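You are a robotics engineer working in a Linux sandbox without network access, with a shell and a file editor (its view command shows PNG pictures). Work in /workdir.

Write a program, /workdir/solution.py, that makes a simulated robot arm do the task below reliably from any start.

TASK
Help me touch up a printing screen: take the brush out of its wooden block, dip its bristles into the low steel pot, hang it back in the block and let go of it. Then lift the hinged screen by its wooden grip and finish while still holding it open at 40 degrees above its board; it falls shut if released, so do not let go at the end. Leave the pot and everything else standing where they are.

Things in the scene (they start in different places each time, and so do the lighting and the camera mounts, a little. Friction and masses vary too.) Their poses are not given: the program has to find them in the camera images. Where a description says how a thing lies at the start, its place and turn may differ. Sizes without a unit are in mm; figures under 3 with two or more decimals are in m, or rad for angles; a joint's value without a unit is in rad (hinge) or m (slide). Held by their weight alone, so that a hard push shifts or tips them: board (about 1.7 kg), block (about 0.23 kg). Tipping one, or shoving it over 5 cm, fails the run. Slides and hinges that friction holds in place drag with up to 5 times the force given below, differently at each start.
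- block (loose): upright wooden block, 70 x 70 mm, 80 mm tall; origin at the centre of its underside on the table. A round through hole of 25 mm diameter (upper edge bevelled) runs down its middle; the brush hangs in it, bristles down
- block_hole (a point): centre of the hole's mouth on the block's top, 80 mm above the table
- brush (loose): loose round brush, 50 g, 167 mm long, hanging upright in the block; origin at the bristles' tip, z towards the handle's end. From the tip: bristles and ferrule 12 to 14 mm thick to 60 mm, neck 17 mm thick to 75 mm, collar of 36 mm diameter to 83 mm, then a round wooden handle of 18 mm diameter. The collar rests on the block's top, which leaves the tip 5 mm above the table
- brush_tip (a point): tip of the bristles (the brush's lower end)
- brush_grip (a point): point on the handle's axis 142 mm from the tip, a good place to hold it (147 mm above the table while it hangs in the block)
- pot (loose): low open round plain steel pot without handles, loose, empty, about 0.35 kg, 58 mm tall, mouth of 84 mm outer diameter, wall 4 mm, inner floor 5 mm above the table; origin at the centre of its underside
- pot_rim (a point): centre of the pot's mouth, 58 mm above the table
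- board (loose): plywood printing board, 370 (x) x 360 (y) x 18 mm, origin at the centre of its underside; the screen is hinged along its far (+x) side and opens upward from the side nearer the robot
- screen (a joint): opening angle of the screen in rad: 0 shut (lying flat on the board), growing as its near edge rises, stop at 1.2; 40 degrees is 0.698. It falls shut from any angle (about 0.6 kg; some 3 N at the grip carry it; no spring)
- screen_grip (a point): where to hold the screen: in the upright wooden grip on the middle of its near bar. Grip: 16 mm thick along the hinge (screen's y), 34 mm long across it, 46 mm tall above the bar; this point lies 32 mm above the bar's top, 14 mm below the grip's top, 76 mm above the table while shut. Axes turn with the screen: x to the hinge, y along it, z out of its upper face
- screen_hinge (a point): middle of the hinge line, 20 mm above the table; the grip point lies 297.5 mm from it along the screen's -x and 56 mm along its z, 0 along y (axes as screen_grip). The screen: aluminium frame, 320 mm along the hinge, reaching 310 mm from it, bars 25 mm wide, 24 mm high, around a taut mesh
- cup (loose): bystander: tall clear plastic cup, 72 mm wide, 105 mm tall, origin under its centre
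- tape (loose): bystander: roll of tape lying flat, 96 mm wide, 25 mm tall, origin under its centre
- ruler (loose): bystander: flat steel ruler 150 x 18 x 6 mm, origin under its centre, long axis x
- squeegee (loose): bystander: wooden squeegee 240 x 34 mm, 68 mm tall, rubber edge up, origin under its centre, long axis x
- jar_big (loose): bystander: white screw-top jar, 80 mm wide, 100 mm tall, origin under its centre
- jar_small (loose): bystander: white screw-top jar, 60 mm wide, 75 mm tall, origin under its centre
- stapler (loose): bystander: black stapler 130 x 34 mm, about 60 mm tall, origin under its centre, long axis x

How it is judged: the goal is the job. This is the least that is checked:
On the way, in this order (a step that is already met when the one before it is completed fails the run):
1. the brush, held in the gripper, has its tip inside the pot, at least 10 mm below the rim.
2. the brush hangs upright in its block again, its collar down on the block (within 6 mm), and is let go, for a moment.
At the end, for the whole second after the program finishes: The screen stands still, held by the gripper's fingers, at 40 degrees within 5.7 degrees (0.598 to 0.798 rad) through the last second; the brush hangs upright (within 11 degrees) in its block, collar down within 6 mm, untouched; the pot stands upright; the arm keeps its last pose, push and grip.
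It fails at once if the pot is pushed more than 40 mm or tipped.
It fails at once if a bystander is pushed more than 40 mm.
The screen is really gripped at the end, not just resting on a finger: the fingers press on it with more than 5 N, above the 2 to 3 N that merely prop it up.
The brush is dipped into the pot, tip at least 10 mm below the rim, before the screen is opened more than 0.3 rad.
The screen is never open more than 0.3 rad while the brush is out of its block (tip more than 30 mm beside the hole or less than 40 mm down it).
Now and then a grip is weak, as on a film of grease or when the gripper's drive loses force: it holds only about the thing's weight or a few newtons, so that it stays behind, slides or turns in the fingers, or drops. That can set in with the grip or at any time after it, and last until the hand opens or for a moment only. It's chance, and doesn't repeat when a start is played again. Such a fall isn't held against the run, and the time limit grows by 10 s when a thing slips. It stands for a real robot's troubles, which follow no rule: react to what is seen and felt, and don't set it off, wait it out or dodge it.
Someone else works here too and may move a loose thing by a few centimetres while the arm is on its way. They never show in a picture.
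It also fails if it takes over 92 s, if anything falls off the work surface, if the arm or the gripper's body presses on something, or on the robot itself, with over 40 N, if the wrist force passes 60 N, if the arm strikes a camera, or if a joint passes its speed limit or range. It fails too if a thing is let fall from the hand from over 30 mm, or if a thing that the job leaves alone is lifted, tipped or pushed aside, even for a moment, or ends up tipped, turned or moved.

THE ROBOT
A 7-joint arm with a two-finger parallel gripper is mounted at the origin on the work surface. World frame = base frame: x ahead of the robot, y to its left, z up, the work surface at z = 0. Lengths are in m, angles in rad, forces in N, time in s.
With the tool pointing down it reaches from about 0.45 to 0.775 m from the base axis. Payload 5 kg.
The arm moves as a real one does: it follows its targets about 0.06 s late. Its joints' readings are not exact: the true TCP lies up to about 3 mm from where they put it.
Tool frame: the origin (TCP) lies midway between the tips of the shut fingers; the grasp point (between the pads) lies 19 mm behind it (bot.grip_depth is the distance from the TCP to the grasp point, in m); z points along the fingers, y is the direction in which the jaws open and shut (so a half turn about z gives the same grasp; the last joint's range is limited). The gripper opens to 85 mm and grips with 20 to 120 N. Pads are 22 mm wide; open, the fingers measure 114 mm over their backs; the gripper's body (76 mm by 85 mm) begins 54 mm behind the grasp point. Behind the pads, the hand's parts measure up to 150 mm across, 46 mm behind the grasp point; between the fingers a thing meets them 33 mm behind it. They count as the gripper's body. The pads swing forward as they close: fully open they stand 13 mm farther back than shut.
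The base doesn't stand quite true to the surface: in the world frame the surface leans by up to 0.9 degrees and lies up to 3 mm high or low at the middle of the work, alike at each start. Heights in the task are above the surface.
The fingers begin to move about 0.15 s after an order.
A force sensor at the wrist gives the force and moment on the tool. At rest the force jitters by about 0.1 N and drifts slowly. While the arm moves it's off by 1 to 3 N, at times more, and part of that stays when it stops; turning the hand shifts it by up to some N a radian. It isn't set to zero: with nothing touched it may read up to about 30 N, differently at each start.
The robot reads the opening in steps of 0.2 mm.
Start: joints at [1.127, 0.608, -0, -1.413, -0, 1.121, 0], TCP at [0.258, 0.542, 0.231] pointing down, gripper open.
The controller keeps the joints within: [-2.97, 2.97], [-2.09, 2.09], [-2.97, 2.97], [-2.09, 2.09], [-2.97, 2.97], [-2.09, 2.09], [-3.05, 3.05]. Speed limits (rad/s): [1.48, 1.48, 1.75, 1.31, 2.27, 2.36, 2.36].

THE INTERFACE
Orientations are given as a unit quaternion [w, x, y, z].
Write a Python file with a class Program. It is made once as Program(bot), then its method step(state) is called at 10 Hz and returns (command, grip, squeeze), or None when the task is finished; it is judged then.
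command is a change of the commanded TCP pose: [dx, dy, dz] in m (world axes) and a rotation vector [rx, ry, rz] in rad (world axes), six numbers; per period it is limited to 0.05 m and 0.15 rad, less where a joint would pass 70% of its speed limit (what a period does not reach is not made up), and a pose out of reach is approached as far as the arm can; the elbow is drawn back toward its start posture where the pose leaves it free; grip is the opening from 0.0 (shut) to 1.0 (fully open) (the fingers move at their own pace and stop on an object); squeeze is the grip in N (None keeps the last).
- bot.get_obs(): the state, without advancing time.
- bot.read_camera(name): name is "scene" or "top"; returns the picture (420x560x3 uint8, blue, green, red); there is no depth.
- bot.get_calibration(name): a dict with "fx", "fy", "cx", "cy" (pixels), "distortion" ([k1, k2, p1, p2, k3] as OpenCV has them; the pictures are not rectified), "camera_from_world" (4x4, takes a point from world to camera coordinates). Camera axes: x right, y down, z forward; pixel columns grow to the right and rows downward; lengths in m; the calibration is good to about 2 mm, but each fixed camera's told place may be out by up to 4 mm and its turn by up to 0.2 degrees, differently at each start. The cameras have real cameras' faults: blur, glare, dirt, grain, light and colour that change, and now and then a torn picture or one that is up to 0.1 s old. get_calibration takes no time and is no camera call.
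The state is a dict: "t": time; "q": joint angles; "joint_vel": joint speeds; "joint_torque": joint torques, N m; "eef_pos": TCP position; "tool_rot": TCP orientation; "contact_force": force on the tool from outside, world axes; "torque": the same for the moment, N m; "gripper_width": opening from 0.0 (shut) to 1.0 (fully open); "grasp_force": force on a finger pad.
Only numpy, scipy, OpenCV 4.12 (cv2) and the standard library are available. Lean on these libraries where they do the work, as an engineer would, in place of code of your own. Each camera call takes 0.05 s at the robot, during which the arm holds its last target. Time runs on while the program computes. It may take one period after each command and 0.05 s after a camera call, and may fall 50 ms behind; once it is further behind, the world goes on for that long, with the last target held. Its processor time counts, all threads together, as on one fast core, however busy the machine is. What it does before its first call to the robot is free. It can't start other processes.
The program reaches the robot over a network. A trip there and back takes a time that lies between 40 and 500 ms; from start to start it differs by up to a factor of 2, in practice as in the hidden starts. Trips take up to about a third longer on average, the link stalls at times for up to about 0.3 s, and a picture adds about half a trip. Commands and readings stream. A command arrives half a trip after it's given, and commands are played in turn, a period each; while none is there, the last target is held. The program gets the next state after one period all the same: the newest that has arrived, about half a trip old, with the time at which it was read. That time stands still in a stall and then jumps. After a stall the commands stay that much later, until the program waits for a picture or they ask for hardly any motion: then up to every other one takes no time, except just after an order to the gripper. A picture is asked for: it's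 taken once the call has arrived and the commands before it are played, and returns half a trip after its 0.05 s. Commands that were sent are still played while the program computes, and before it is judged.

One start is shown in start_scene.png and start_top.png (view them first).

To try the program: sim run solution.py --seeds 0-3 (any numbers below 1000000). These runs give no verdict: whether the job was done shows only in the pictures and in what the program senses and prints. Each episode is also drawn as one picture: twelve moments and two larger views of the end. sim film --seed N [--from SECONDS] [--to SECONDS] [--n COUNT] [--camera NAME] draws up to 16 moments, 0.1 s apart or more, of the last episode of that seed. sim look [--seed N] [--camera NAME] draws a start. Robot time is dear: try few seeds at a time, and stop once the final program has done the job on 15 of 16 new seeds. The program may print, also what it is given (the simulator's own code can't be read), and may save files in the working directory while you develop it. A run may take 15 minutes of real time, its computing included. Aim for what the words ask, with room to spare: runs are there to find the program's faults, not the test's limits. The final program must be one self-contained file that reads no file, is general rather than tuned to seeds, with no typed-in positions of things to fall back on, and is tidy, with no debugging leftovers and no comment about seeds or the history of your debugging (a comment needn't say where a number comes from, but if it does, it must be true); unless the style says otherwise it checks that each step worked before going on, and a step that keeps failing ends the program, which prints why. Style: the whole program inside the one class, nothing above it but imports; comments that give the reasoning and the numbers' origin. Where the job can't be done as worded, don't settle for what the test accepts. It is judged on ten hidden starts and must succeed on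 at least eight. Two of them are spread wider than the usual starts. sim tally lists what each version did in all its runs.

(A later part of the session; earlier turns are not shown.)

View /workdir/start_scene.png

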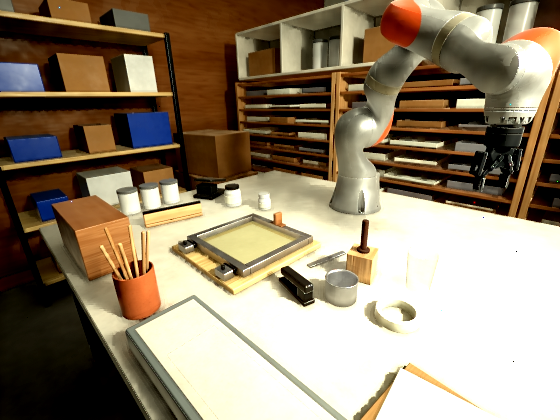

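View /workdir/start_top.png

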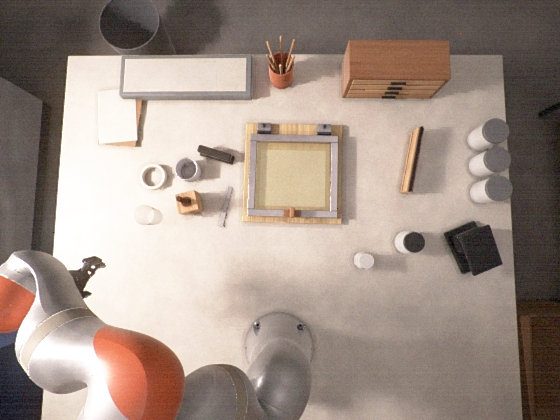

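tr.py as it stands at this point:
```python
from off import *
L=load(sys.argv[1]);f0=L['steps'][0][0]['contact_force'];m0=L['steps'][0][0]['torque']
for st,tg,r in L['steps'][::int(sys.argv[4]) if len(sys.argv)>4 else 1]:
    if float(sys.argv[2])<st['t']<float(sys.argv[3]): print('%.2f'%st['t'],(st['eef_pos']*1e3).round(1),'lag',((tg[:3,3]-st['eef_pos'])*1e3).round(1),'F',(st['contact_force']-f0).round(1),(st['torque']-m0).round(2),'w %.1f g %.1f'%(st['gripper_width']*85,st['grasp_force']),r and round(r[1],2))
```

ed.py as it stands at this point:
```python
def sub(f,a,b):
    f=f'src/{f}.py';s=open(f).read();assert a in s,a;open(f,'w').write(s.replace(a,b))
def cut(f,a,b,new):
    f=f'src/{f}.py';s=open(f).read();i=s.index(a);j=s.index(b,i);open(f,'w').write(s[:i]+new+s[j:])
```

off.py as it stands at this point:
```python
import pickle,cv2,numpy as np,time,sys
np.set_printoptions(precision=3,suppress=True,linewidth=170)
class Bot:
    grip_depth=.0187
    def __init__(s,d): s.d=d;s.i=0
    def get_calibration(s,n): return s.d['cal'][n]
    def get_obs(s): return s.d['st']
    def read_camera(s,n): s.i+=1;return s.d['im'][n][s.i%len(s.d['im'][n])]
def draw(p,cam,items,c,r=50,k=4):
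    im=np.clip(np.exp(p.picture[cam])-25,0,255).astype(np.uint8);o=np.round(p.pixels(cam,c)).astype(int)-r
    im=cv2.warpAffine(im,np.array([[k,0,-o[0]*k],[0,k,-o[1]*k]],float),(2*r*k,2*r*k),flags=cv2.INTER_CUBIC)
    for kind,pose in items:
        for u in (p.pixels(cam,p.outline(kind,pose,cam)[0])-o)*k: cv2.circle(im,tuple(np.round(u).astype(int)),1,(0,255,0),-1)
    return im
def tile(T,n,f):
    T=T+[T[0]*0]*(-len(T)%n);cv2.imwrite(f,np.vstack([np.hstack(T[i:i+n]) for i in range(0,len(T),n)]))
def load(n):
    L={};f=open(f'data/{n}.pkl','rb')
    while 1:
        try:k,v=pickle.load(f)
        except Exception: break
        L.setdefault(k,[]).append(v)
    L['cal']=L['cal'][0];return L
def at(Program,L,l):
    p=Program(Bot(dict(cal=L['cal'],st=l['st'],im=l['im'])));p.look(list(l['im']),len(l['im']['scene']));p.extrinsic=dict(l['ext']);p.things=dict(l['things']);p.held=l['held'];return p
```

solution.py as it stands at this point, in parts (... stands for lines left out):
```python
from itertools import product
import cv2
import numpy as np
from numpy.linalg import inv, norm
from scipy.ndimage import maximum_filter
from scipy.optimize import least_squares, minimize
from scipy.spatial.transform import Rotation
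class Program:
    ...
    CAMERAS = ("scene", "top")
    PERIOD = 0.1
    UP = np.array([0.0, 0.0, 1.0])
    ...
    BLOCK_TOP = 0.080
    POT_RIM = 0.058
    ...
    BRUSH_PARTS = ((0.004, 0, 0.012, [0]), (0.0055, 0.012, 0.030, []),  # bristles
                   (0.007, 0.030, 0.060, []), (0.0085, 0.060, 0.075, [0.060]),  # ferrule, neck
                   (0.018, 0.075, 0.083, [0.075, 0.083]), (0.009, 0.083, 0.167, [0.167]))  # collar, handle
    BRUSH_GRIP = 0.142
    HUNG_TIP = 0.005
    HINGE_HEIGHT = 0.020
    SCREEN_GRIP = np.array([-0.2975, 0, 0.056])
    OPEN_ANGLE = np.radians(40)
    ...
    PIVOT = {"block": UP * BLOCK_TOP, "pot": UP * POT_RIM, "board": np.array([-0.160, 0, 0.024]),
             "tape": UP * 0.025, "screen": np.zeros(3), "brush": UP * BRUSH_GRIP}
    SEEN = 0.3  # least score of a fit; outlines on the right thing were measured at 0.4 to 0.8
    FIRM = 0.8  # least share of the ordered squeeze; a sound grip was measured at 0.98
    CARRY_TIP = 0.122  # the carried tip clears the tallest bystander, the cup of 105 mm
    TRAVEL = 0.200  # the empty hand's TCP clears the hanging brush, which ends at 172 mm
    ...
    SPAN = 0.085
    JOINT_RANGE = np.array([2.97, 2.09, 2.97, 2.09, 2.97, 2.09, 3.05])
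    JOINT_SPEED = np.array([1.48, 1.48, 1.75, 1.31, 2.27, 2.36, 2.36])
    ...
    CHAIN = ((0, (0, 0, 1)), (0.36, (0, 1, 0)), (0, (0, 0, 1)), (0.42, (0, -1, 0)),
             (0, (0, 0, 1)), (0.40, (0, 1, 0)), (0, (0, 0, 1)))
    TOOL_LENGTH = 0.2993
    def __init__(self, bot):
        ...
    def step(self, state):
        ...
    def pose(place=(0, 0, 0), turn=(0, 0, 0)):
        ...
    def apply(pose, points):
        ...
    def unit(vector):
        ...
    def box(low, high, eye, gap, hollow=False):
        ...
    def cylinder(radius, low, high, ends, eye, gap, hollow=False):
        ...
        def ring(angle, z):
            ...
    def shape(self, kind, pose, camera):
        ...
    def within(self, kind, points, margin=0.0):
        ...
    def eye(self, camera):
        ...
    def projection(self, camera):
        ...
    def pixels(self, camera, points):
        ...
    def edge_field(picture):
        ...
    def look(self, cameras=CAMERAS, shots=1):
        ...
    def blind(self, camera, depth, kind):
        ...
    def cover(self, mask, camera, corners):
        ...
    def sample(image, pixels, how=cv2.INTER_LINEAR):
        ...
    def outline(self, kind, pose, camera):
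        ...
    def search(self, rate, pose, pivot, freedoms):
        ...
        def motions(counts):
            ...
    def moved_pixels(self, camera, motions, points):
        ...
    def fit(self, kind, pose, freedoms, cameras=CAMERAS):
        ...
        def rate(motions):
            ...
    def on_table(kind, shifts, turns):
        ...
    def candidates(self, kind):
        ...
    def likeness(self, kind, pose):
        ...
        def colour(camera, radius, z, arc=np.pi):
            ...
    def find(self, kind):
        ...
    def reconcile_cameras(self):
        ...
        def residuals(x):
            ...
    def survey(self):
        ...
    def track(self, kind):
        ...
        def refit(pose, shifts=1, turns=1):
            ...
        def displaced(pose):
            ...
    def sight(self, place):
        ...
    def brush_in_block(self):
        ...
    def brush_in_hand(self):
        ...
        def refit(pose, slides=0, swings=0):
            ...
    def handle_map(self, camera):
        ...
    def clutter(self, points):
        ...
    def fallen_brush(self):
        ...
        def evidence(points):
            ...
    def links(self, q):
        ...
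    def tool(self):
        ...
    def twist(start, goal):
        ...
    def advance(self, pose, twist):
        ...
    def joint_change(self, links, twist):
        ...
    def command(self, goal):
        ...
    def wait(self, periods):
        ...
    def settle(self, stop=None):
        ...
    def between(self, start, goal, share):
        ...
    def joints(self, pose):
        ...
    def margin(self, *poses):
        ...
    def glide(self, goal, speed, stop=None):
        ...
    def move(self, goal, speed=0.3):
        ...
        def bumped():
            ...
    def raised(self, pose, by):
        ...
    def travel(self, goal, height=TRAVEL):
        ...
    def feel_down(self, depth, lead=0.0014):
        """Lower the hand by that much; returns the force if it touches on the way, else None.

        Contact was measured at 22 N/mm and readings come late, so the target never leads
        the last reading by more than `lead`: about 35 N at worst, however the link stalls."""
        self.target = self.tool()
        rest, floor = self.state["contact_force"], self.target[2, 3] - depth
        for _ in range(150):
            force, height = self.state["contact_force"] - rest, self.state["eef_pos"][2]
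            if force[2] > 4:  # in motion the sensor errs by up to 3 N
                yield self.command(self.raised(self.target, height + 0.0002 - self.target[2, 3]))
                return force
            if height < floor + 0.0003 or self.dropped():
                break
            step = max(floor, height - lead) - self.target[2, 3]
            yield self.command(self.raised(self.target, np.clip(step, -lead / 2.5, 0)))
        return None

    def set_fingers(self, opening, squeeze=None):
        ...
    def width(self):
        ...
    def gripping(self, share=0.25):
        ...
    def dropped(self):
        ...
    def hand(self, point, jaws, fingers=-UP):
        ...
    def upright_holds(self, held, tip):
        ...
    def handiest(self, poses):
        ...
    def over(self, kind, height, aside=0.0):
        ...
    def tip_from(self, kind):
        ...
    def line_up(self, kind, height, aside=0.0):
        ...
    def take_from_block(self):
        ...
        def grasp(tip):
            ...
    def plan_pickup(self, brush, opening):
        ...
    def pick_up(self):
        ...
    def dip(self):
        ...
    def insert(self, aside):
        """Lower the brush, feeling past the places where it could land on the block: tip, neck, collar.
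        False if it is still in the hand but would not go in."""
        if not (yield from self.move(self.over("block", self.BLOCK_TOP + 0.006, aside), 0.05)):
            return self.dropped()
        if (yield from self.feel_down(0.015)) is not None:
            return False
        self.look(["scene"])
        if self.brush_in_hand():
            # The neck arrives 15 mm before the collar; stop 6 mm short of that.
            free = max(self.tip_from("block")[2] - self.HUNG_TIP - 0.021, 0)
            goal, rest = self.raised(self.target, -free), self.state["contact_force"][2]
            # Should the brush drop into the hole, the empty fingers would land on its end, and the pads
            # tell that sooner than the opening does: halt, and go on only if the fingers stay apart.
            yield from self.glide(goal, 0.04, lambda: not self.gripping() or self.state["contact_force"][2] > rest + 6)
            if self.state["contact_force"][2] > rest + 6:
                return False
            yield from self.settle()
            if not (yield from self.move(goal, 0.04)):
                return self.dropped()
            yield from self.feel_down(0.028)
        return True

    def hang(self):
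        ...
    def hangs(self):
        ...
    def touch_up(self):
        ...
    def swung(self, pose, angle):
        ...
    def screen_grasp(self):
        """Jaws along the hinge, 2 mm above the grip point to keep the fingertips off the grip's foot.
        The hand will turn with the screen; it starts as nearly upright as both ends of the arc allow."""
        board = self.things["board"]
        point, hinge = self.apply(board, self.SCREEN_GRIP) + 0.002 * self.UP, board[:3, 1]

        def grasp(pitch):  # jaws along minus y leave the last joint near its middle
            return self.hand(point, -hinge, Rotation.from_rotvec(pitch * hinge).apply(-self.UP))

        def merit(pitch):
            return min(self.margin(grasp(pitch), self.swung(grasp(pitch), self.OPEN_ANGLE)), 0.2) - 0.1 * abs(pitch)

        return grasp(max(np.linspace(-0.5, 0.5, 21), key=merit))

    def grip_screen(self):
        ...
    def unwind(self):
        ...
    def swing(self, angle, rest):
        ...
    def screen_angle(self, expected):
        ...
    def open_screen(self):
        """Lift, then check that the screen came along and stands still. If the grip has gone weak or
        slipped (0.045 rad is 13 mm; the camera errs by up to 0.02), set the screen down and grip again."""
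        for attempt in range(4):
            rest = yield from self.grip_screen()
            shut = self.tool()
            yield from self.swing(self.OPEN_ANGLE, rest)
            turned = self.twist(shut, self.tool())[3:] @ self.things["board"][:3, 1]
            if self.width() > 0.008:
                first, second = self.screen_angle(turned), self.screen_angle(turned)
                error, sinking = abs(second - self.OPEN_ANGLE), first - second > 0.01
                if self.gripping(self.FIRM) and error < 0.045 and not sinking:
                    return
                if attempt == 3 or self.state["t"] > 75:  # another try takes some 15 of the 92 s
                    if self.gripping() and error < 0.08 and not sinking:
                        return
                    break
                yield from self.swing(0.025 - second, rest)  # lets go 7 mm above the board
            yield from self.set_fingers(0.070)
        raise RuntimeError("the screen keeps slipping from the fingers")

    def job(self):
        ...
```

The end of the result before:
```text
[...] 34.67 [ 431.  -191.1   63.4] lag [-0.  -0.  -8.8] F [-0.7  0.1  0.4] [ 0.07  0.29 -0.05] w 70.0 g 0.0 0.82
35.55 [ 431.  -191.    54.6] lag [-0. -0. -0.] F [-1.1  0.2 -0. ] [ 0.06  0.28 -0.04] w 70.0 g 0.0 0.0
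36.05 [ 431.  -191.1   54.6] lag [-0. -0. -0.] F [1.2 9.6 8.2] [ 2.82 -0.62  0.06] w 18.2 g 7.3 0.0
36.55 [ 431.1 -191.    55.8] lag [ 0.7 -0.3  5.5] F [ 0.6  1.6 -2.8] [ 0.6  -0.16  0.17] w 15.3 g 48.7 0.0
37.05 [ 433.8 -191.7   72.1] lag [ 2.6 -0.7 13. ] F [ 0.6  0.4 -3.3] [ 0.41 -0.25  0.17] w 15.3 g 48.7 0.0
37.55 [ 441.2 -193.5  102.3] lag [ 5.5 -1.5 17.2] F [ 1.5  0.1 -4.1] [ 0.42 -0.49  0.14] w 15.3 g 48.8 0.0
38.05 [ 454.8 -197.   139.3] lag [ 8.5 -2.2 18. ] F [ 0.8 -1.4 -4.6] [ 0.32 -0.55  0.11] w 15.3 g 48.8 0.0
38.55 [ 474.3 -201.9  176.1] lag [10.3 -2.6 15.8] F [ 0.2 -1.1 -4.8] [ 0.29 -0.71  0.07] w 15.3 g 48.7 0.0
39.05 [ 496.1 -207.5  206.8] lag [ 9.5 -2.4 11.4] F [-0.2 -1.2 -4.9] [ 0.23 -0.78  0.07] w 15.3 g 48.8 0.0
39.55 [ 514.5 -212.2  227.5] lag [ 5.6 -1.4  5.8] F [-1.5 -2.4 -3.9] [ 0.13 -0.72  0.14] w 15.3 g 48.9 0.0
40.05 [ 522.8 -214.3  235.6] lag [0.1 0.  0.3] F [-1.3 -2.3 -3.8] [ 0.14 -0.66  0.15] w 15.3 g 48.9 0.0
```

```bash
cd /workdir; python3 tr.py r15 6.3 8.5; python3 - <<'E'
from ed import *
sub('job','''            yield from self.feel_down(0.028)
''','''            if (yield from self.feel_down(0.017)) is None:
                yield from self.feel_down(0.011, 0.0008)  # the collar is meant to touch, so more softly
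''')
sub('job','2 mm above the grip point','4 mm above the grip point');sub('job','SCREEN_GRIP) + 0.002','SCREEN_GRIP) + 0.004')
sub('motion','about 35 N at worst','about 40 N at worst')
sub('job','the camera errs by up to 0.02','the camera errs by about 0.01')
E
cat src/head.py src/vision.py src/brush.py src/motion.py src/job.py > solution.py; wc solution.py; awk 'length>120' solution.py; cat src/job.py
```

```text
6.40 [404.6 340.8 129.3] lag [0. 0. 0.] F [-0.5  0.4  0.5] [-0.04  0.08  0.02] w 85.0 g 0.0 0.0
6.50 [404.6 340.8 129.3] lag [ 0. -0. -0.] F [-0.8  0.6  0.3] [-0.04  0.08  0.01] w 82.7 g 0.0 0.0
6.60 [404.6 340.8 129.3] lag [0. 0. 0.] F [-0.6  0.6  0.5] [-0.05  0.08  0.01] w 69.4 g 0.0 0.0
6.70 [404.6 340.8 129.3] lag [ 0. -0.  0.] F [-0.5  0.5  0.6] [-0.05  0.08  0.01] w 55.1 g 0.0 0.0
6.80 [404.6 340.8 129.3] lag [ 0.  0. -0.] F [-0.6  0.6  0.4] [-0.05  0.08  0.01] w 39.8 g 0.0 0.0
6.90 [404.6 340.8 129.3] lag [ 0. -0.  0.] F [-0.5  0.3  0.6] [-0.04  0.09  0.01] w 24.1 g 0.0 0.0
6.99 [404.6 340.8 129.3] lag [ 0. -0.  0.] F [-0.6  0.5  0.4] [-0.04  0.09  0.01] w 17.0 g 38.9 0.0
7.10 [404.6 340.8 129.3] lag [0. 0. 0.] F [-0.5  0.6  0.2] [-0.04  0.08  0.01] w 17.0 g 38.9 1.0
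7.68 [404.6 340.8 129.3] lag [0. 0. 0.] F [-0.6  0.4  0.5] [-0.03  0.08  0.01] w 17.7 g 2.7 1.0
7.78 [404.6 340.8 129.3] lag [ 0. -0.  0.] F [-0.7  0.2  0.4] [-0.04  0.09  0.02] w 17.7 g 2.7 1.0
7.88 [404.6 340.8 129.3] lag [-0. -0. -0.] F [-0.4  0.3  0.6] [-0.05  0.09 -0.  ] w 20.1 g 0.0 1.0
7.98 [404.5 340.8 129.3] lag [0. 0. 0.] F [-0.6  0.4  0.5] [-0.05  0.11  0.02] w 34.7 g 0.0 1.0
8.08 [404.6 340.8 129.3] lag [0. 0. 0.] F [-0.5  0.3  0.6] [-0.03  0.09  0.03] w 49.5 g 0.0 1.0
8.18 [404.6 340.8 129.3] lag [ 0. -0.  0.] F [-0.6  0.3  0.5] [-0.03  0.1   0.01] w 64.2 g 0.0 1.0
8.28 [404.6 340.8 129.3] lag [0. 0. 0.] F [-0.6  0.3  0.6] [-0.05  0.09  0.02] w 77.9 g 0.0 1.0
8.38 [404.6 340.8 129.3] lag [0.  0.  7.4] F [-0.6  0.3  0.6] [-0.04  0.08  0.02] w 85.0 g 0.0 1.0
8.48 [404.5 340.8 129.3] lag [ 0.  -0.  24.9] F [-0.5  0.2  0.7] [-0.04  0.09  0.02] w 85.0 g 0.0 1.0
 1046  6832 57163 solution.py
    # ------------------------------------------------------------------ the brush

    def upright_holds(self, held, tip):
        """The two TCP poses that hold the brush upright with its tip there, jaws along the line of sight."""
        axis = held[:3, 2]
        jaws = self.unit(np.array([0, 1, 0]) - axis[1] * axis)
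        in_tool = self.pose(held[:3, 3])
        in_tool[:3, :3] = np.c_[jaws, np.cross(axis, jaws), axis]
        x, y, _ = self.sight(tip)
        return [self.pose(tip, (0, 0, np.arctan2(y, x) + half)) @ inv(in_tool) for half in (0, np.pi)]

    def handiest(self, poses):
        """Of equivalent TCP poses, the one that is in reach, has its wrist clear and is the least turn away."""
        wrist = np.array(list(product((-0.07, 0, 0.07), (-0.07, 0, 0.07), (-0.2, -0.27, -0.34))))
        return max(poses, key=lambda pose: min(self.margin(self.target, pose), 0.05)
                   - 0.5 * self.clutter(self.apply(pose, wrist) - (pose[2, 3] - self.BRUSH_GRIP) * self.UP)
                   - 0.02 * norm(self.twist(self.target, pose)[3:]))

    def over(self, kind, height, aside=0.0):
        """The TCP pose that puts the tip on a thing's axis (or that far towards the camera).
        Once the brush is there, the hand keeps to the side it is on."""
        foot = self.things[kind][:3, 3]
        holds = self.upright_holds(self.held, foot + height * self.UP + aside * self.sight(foot))
        nearest = min(holds, key=lambda hold: norm(self.twist(self.target, hold)[3:]))
        there = norm(self.tip_from(kind)[:2]) < 0.06 and norm(self.twist(self.target, nearest)[3:]) < 0.5
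        return nearest if there else self.handiest(holds)

    def tip_from(self, kind):
        return (self.tool() @ self.held - self.things[kind])[:3, 3]

    def line_up(self, kind, height, aside=0.0):
        """Bring the tip over a thing until the pictures agree; False if the brush is lost."""
        for _ in range(4):
            goal = self.over(kind, height, aside)
            if norm(self.tip_from(kind)[:2]) > 0.01 or norm(self.twist(self.target, goal)[3:]) > 0.2:
                # Whichever way the brush points, it is clear once the TCP is as high as over the goal.
                yield from self.travel(goal, goal[2, 3] + self.CARRY_TIP - height)
            else:
                yield from self.move(goal)
            self.track(kind)
            if not self.brush_in_hand():
                return False
            miss = self.tip_from(kind) - height * self.UP - aside * self.sight(self.things[kind][:3, 3])
            if norm(miss) < 0.005:  # the next move takes out the rest
                return True
        raise RuntimeError(f"the brush does not stay over the {kind}")

    def take_from_block(self):
        """Grip the hanging brush from above. False if it is not there."""
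        def grasp(tip):
            return self.handiest([self.hand(tip + self.BRUSH_GRIP * self.UP, side * self.sight(tip))
                                  for side in (1, -1)])

        self.opening = self.SPAN
        for _ in range(4):
            hover = grasp(self.things["block"][:3, 3])
            yield from self.travel(self.raised(hover, self.TRAVEL - hover[2, 3]))
            if self.track("block"):
                continue
            brush = self.brush_in_block()
            if brush is None:
                self.look(["scene"], 3)
                brush = self.brush_in_block()
            if brush is None:
                return False
            if not (yield from self.move(grasp(brush[:3, 3]), 0.15)) or self.track("block"):
                continue
            yield from self.set_fingers(0, 40.0)
            if self.track("block") or not self.gripping(self.FIRM):
                yield from self.set_fingers(self.SPAN)
                continue
            self.held = inv(self.tool()) @ brush
            return True
        raise RuntimeError("cannot get a grip on the hanging brush")

    def plan_pickup(self, brush, opening):
        """A grasp of the fallen brush. Leaning the hand towards the handle's end makes it easier to
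        stand the brush up afterwards, but brings the hand's body down among the other things."""
        half = opening / 2
        # The hand's outline as half sizes along x and y at distances behind the TCP, from its description.
        sections = ((0.011, half + 0.008, 0), (0.011, half + 0.012, 0.01), (0.011, half + 0.015, 0.02),
                    (0.014, half + 0.02, 0.04), (0.02, half + 0.04, 0.065),
                    (0.038, 0.06, 0.08), (0.038, 0.043, 0.12), (0.05, 0.05, 0.17))
        body = np.array([(i * x, j * y, -z) for x, y, z in sections
                         for i, j in product((-1, 0, 1), (-1, -0.7, 0, 0.7, 1)) if j or z > 0.05])
        axis, floor = brush[:3, 2], self.things["block"][2, 3]
        level = self.unit(np.cross(self.UP, axis))
        next_tip = self.things["block" if self.dipped else "pot"][:3, 3] + self.CARRY_TIP * self.UP
        options = []
        for lean, roll, side in product(np.radians((0, 15, 30, 45)), (0, -0.35, 0.35), (1, -1)):
            rolled = Rotation.from_rotvec(roll * axis)
            fingers = (rolled * Rotation.from_rotvec(lean * level)).apply(-self.UP)
            slant = np.arccos(-fingers @ axis)  # of the hand once the brush stands upright
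            places = []
            for along in (0.154, 0.142, 0.130, 0.118, 0.106):
                grasp = self.hand(self.apply(brush, along * self.UP), side * rolled.apply(level), fingers)
                sunk = floor + 0.002 - self.apply(grasp, body)[:, 2].min()
                grasp = grasp @ self.pose((0, 0, max(sunk, 0) / fingers[2]))  # back along the fingers
                points = self.apply(grasp, body)
                hits = sum(self.within(kind, points, room).any() for kind in self.things for room in (0, 0.003, 0.008))
                # The wrist, some 85 mm in radius, must clear the screen's frame when the brush is hung.
                wrist = along + self.TOOL_LENGTH * np.cos(slant) - 0.085
                places.append((2 * hits + 10 * self.clutter(points) + 100 * max(sunk - 0.016, 0)
                               + 100 * max(0.065 - wrist, 0) + 15 * abs(along - 0.137), grasp))
            cost, grasp = min(places, key=lambda place: place[0])
            above = self.raised(grasp, self.TRAVEL - grasp[2, 3])
            room = min(self.margin(self.target, above, grasp), max(
                self.margin(above, hold, self.raised(hold, -self.CARRY_TIP))
                for hold in self.upright_holds(inv(grasp) @ brush, next_tip)))
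            options.append((cost + slant + abs(roll) + 20 * max(0.05 - room, 0), grasp))
        cost, grasp = min(options, key=lambda option: option[0])
        if cost > 7.5:  # what an otherwise good grasp costs if it runs into a known thing
            raise RuntimeError("the fallen brush lies where the hand cannot get at it")
        return grasp

    def pick_up(self):
        """Step out of the cameras' way, find the brush and grip it wherever it has fallen."""
        opening = 0.038  # 10 mm to spare on each side of the handle, yet slim among the bystanders
        yield from self.set_fingers(opening)
        yield from self.travel(self.home)
        for kind in ("board", "block", "pot"):
            self.track(kind)
        self.things["tape"] = self.find("tape")  # the one bystander that the brush can land in
        if self.brush_in_block() is not None:
            yield from self.take_from_block()
            return
        last = None
        for _ in range(6):  # it may still be rolling
            self.look(shots=3)
            brush = self.fallen_brush()
            if brush is not None and last is not None and norm(self.apply(brush - last, self.PIVOT["brush"])) < 0.006:
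                break
            last = brush
        if brush is None:
            raise RuntimeError("cannot find the fallen brush")
        grasp = self.plan_pickup(brush, opening)
        yield from self.travel(self.raised(grasp, 0.06))
        if not (yield from self.move(self.raised(grasp, 0.006), 0.08)):
            return
        # The half open pads stand about 3 mm back; feel whether they have the room to swing forward.
        yield from self.feel_down(0.010, 0.001)
        yield from self.glide(self.raised(self.target, 0.004), 0.05)
        yield from self.set_fingers(0, 40.0)
        if self.gripping():
            self.held = inv(self.tool()) @ brush
            self.held[:3, 3] -= (0, self.apply(self.held, self.PIVOT["brush"])[1], 0)  # the pads centre it

    def dip(self):
        """Lower the tip to 20 mm above the pot's floor, 33 mm below its rim, and see that it is there."""
        if not (yield from self.line_up("pot", self.CARRY_TIP)):
            return
        if (yield from self.move(self.over("pot", 0.025), 0.15)):
            self.track("pot")
            held = self.held
            if not self.brush_in_hand():
                return
            tip = self.tip_from("pot")
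            self.held = held  # with the bristles hidden, this view is the poorer one
            self.dipped = norm(tip[:2]) < 0.033 and tip[2] < self.POT_RIM - 0.02
        yield from self.glide(self.raised(self.target, self.CARRY_TIP - self.tip_from("pot")[2]), 0.25)

    def insert(self, aside):
        """Lower the brush, feeling past the places where it could land on the block: tip, neck, collar.
        False if it is still in the hand but would not go in."""
        if not (yield from self.move(self.over("block", self.BLOCK_TOP + 0.006, aside), 0.05)):
            return self.dropped()
        if (yield from self.feel_down(0.015)) is not None:
            return False
        self.look(["scene"])
        if self.brush_in_hand():
            # The neck arrives 15 mm before the collar; stop 6 mm short of that.
            free = max(self.tip_from("block")[2] - self.HUNG_TIP - 0.021, 0)
            goal, rest = self.raised(self.target, -free), self.state["contact_force"][2]
            # Should the brush drop into the hole, the empty fingers would land on its end, and the pads
            # tell that sooner than the opening does: halt, and go on only if the fingers stay apart.
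            yield from self.glide(goal, 0.04, lambda: not self.gripping() or self.state["contact_force"][2] > rest + 6)
            if self.state["contact_force"][2] > rest + 6:
                return False
            yield from self.settle()
            if not (yield from self.move(goal, 0.04)):
                return self.dropped()
            if (yield from self.feel_down(0.017)) is None:
                yield from self.feel_down(0.011, 0.0008)  # the collar is meant to touch, so more softly
        return True

    def hang(self):
        """Put the brush back. The camera cannot tell an error along its line of sight,
        so retries step along that line, unless the block turns out to have been moved."""
        if not (yield from self.line_up("block", self.CARRY_TIP)):
            return
        asides = [0, 0.005, -0.005, 0.010, -0.010]
        for _ in range(len(asides)):
            if not (yield from self.line_up("block", self.BLOCK_TOP + 0.015, asides[0])):
                return
            above = self.target
            if (yield from self.insert(asides[0])):
                return
            yield from self.glide(above, 0.1)
            if not self.track("block"):
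                asides.pop(0)
        raise RuntimeError("the brush does not go into the hole")

    def hangs(self):
        """Let go, draw the hand up, and see whether the collar is down (to 4 of the 6 mm allowed)."""
        self.held = None
        yield from self.set_fingers(0.060)
        yield from self.move(self.raised(self.target, max(self.TRAVEL - self.target[2, 3], 0)))
        for _ in range(3):
            self.track("block")
            brush = self.brush_in_block()
            if brush is not None and (brush - self.things["block"])[2, 3] < self.HUNG_TIP + 0.004:
                return True
        return False

    def touch_up(self):
        """Take, dip, hang. Whenever the brush gets away, go on from where it is found."""
        yield from self.take_from_block()
        for _ in range(5):
            if self.held is None:
                self.track("block")
                if self.brush_in_block() is None or not (yield from self.take_from_block()):
                    yield from self.pick_up()
            if self.held is not None and not self.dipped:
                yield from self.dip()
            if self.held is not None and self.dipped:
                yield from self.hang()
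                if (yield from self.hangs()):
                    return
        raise RuntimeError("the brush could not be " + ("hung back" if self.dipped else "dipped"))

    # ------------------------------------------------------------------ the screen

    def swung(self, pose, angle):
        """A pose carried along as the screen opens by that angle."""
        hinge = self.things["board"]
        return hinge @ self.pose(turn=(0, angle, 0)) @ inv(hinge) @ pose

    def screen_grasp(self):
        """Jaws along the hinge, 4 mm above the grip point to keep the fingertips off the grip's foot.
        The hand will turn with the screen; it starts as nearly upright as both ends of the arc allow."""
        board = self.things["board"]
        point, hinge = self.apply(board, self.SCREEN_GRIP) + 0.004 * self.UP, board[:3, 1]

        def grasp(pitch):  # jaws along minus y leave the last joint near its middle
            return self.hand(point, -hinge, Rotation.from_rotvec(pitch * hinge).apply(-self.UP))

        def merit(pitch):
            return min(self.margin(grasp(pitch), self.swung(grasp(pitch), self.OPEN_ANGLE)), 0.2) - 0.1 * abs(pitch)

        return grasp(max(np.linspace(-0.5, 0.5, 21), key=merit))

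    def grip_screen(self):
        self.opening = 0.070
        for _ in range(5):
            hover = self.raised(self.screen_grasp(), 0.05)  # fingertips 20 mm above the grip
            if norm((hover - self.target)[:2, 3]) > 0.005:
                if self.margin(self.target, self.raised(hover, 0.1)) < -0.1:
                    yield from self.unwind()
                yield from self.travel(hover)
            else:
                yield from self.move(hover)
            if self.track("board"):
                continue
            if not (yield from self.move(self.screen_grasp(), 0.1)) or self.track("board"):
                continue
            rest = self.state["contact_force"]
            yield from self.set_fingers(0, 50.0)
            if self.gripping():
                return rest
            yield from self.set_fingers(0.070)
        raise RuntimeError("cannot get a grip on the screen")

    def unwind(self):
        """Point the hand down with its last joint in the middle, lest the shortest turn pass that joint's limit."""
        x, y, z = self.target[:3, 3]
        yield from self.travel(self.hand(np.array([x, y, z + self.bot.grip_depth]), self.unit(np.array([y, -x, 0]))))

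    def swing(self, angle, rest):
        """Turn the hand about the hinge, giving way to forces that the hinge does not let through.
        Otherwise an error in the hinge's place would drag the board. The hand yields at most 0.2 mm
        a period, slow enough for the link's delay; the first 2 N are left to the sensor's error."""
        start, give = self.target, np.zeros(3)
        hinge, axis = self.things["board"][:3, 3], self.things["board"][:3, 1]
        for share in np.linspace(0, 1, int(abs(angle) / 0.02) + 4)[1:]:
            if self.width() < 0.008:
                break
            goal = self.swung(start, angle * share ** 2 * (3 - 2 * share))
            force = self.state["contact_force"] - rest + 3 * self.UP  # some 3 N carry the screen
            along = self.unit(np.cross(axis, goal[:3, 3] - hinge))
            if force @ along * np.sign(angle) < -25:  # blocked
                break
            force = force - (force @ along) * along
            give += np.interp(norm(force), (2, 9), (0, 0.0002)) * self.unit(force)
            goal = self.pose(give) @ goal
            while not np.allclose(self.target, goal, atol=1e-6):
                yield self.command(goal)
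        yield from self.settle()

    def screen_angle(self, expected):
        """The opening as the scene camera sees it, or the expected one if glare hides the frame."""
        self.look(["scene"], 3)
        board = self.things["board"]
        # 0.2 rad each way: further off, the grip has left the pads. The board may have crept a little.
        freedoms = [((0, 0, 0, *0.008 * board[:3, 1]), 25), ((*0.003 * board[:3, 0], 0, 0, 0), 4)]
        score, pose = self.fit("screen", self.swung(board, expected), freedoms, ["scene"])
        return self.twist(board, pose)[3:] @ board[:3, 1] if score > 0.2 else expected

    def open_screen(self):
        """Lift, then check that the screen came along and stands still. If the grip has gone weak or
        slipped (0.045 rad is 13 mm; the camera errs by about 0.01), set the screen down and grip again."""
        for attempt in range(4):
            rest = yield from self.grip_screen()
            shut = self.tool()
            yield from self.swing(self.OPEN_ANGLE, rest)
            turned = self.twist(shut, self.tool())[3:] @ self.things["board"][:3, 1]
            if self.width() > 0.008:
                first, second = self.screen_angle(turned), self.screen_angle(turned)
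                error, sinking = abs(second - self.OPEN_ANGLE), first - second > 0.01
                if self.gripping(self.FIRM) and error < 0.045 and not sinking:
                    return
                if attempt == 3 or self.state["t"] > 75:  # another try takes some 15 of the 92 s
                    if self.gripping() and error < 0.08 and not sinking:
                        return
                    break
                yield from self.swing(0.025 - second, rest)  # lets go 7 mm above the board
            yield from self.set_fingers(0.070)
        raise RuntimeError("the screen keeps slipping from the fingers")

    def job(self):
        self.survey()
        yield from self.touch_up()
        yield from self.open_screen()
```

```bash
cd /workdir; python3 - <<'E'
from ed import *
cut('job','''        yield from self.set_fingers(0, 40.0)
        if self.gripping():''','    def dip(','''        for _ in range(3):
            yield from self.set_fingers(0, 40.0)
            if self.gripping():
                self.held = inv(self.tool()) @ brush
                self.held[1, 3] -= self.apply(self.held, self.PIVOT["brush"])[1]  # the pads centre it
                return
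            yield from self.set_fingers(opening)

''')
sub('job','''    def grip_screen(self):
''','''    def grip_screen(self):
        """Grip the shut screen; returns what the force sensor read just before, touching nothing."""
''')
sub('job','''    def tip_from(self, kind):
''','''    def tip_from(self, kind):
        """The held brush's tip, measured from the middle of a thing's underside."""
''')
sub('job',"at distances behind the TCP, from its description.","at distances behind the TCP, estimated from its sizes.")
sub('job','''        return max(poses, key=lambda pose: min(self.margin(self.target, pose), 0.05)
''','''        # The wrist is judged at the height it has while the brush is down.
        return max(poses, key=lambda pose: min(self.margin(self.target, pose), 0.05)
''')
E
cat src/head.py src/vision.py src/brush.py src/motion.py src/job.py > solution.py;awk 'length>120' solution.py
cat > t9.py <<'E'
from off import *
from solution import Program
rng=np.random.default_rng(int(sys.argv[1][1:]))
for n in sys.argv[1:]:
    L=load(n);p0=at(Program,L,L['looks'][0]);p0.survey();E={'block':[],'pot':[]}
    for l in L['looks'][1:]:
        if 'top' not in l['im']: continue
        for k in E:
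            if np.linalg.norm(l['st']['eef_pos'][:2]-l['things'][k][:2,3])<.03:
              for _ in range(2):
                p=at(Program,L,l);p.scores=p0.scores;t=p.things[k];d=rng.uniform(.012,.055)*np.exp(1j*rng.uniform(0,6.3))
                p.things[k]=p.advance(t,np.r_[d.real,d.imag,0,0,0,rng.uniform(-.3,.3)]);p.track(k);E[k].append(np.linalg.norm((p.things[k]-t)[:3,3])*1e3)
    print(n,{k:(len(v),round(float(max(v)),1)) for k,v in E.items()})
E
echo r0 r1 r2 r3 r4 r5 e9 e10 r15 r16 r17 r18 | OPENBLAS_NUM_THREADS=1 xargs -n3 -P4 python3 t9.py
```

```text
r0 {'block': (12, 0.8), 'pot': (4, 2.9)}
r1 {'block': (12, 1.1), 'pot': (4, 2.7)}
r2 {'block': (12, 1.4), 'pot': (4, 2.2)}
e9 {'block': (22, 2.2), 'pot': (4, 5.7)}
e10 {'block': (22, 1.1), 'pot': (4, 1.2)}
r15 {'block': (18, 0.6), 'pot': (4, 3.5)}
r3 {'block': (12, 0.6), 'pot': (4, 1.0)}
r4 {'block': (12, 0.7), 'pot': (4, 2.1)}
r5 {'block': (12, 2.4), 'pot': (4, 1.1)}
r16 {'block': (12, 0.7), 'pot': (4, 1.0)}
r17 {'block': (12, 2.4), 'pot': (6, 1.6)}
r18 {'block': (12, 1.6), 'pot': (4, 1.8)}
```

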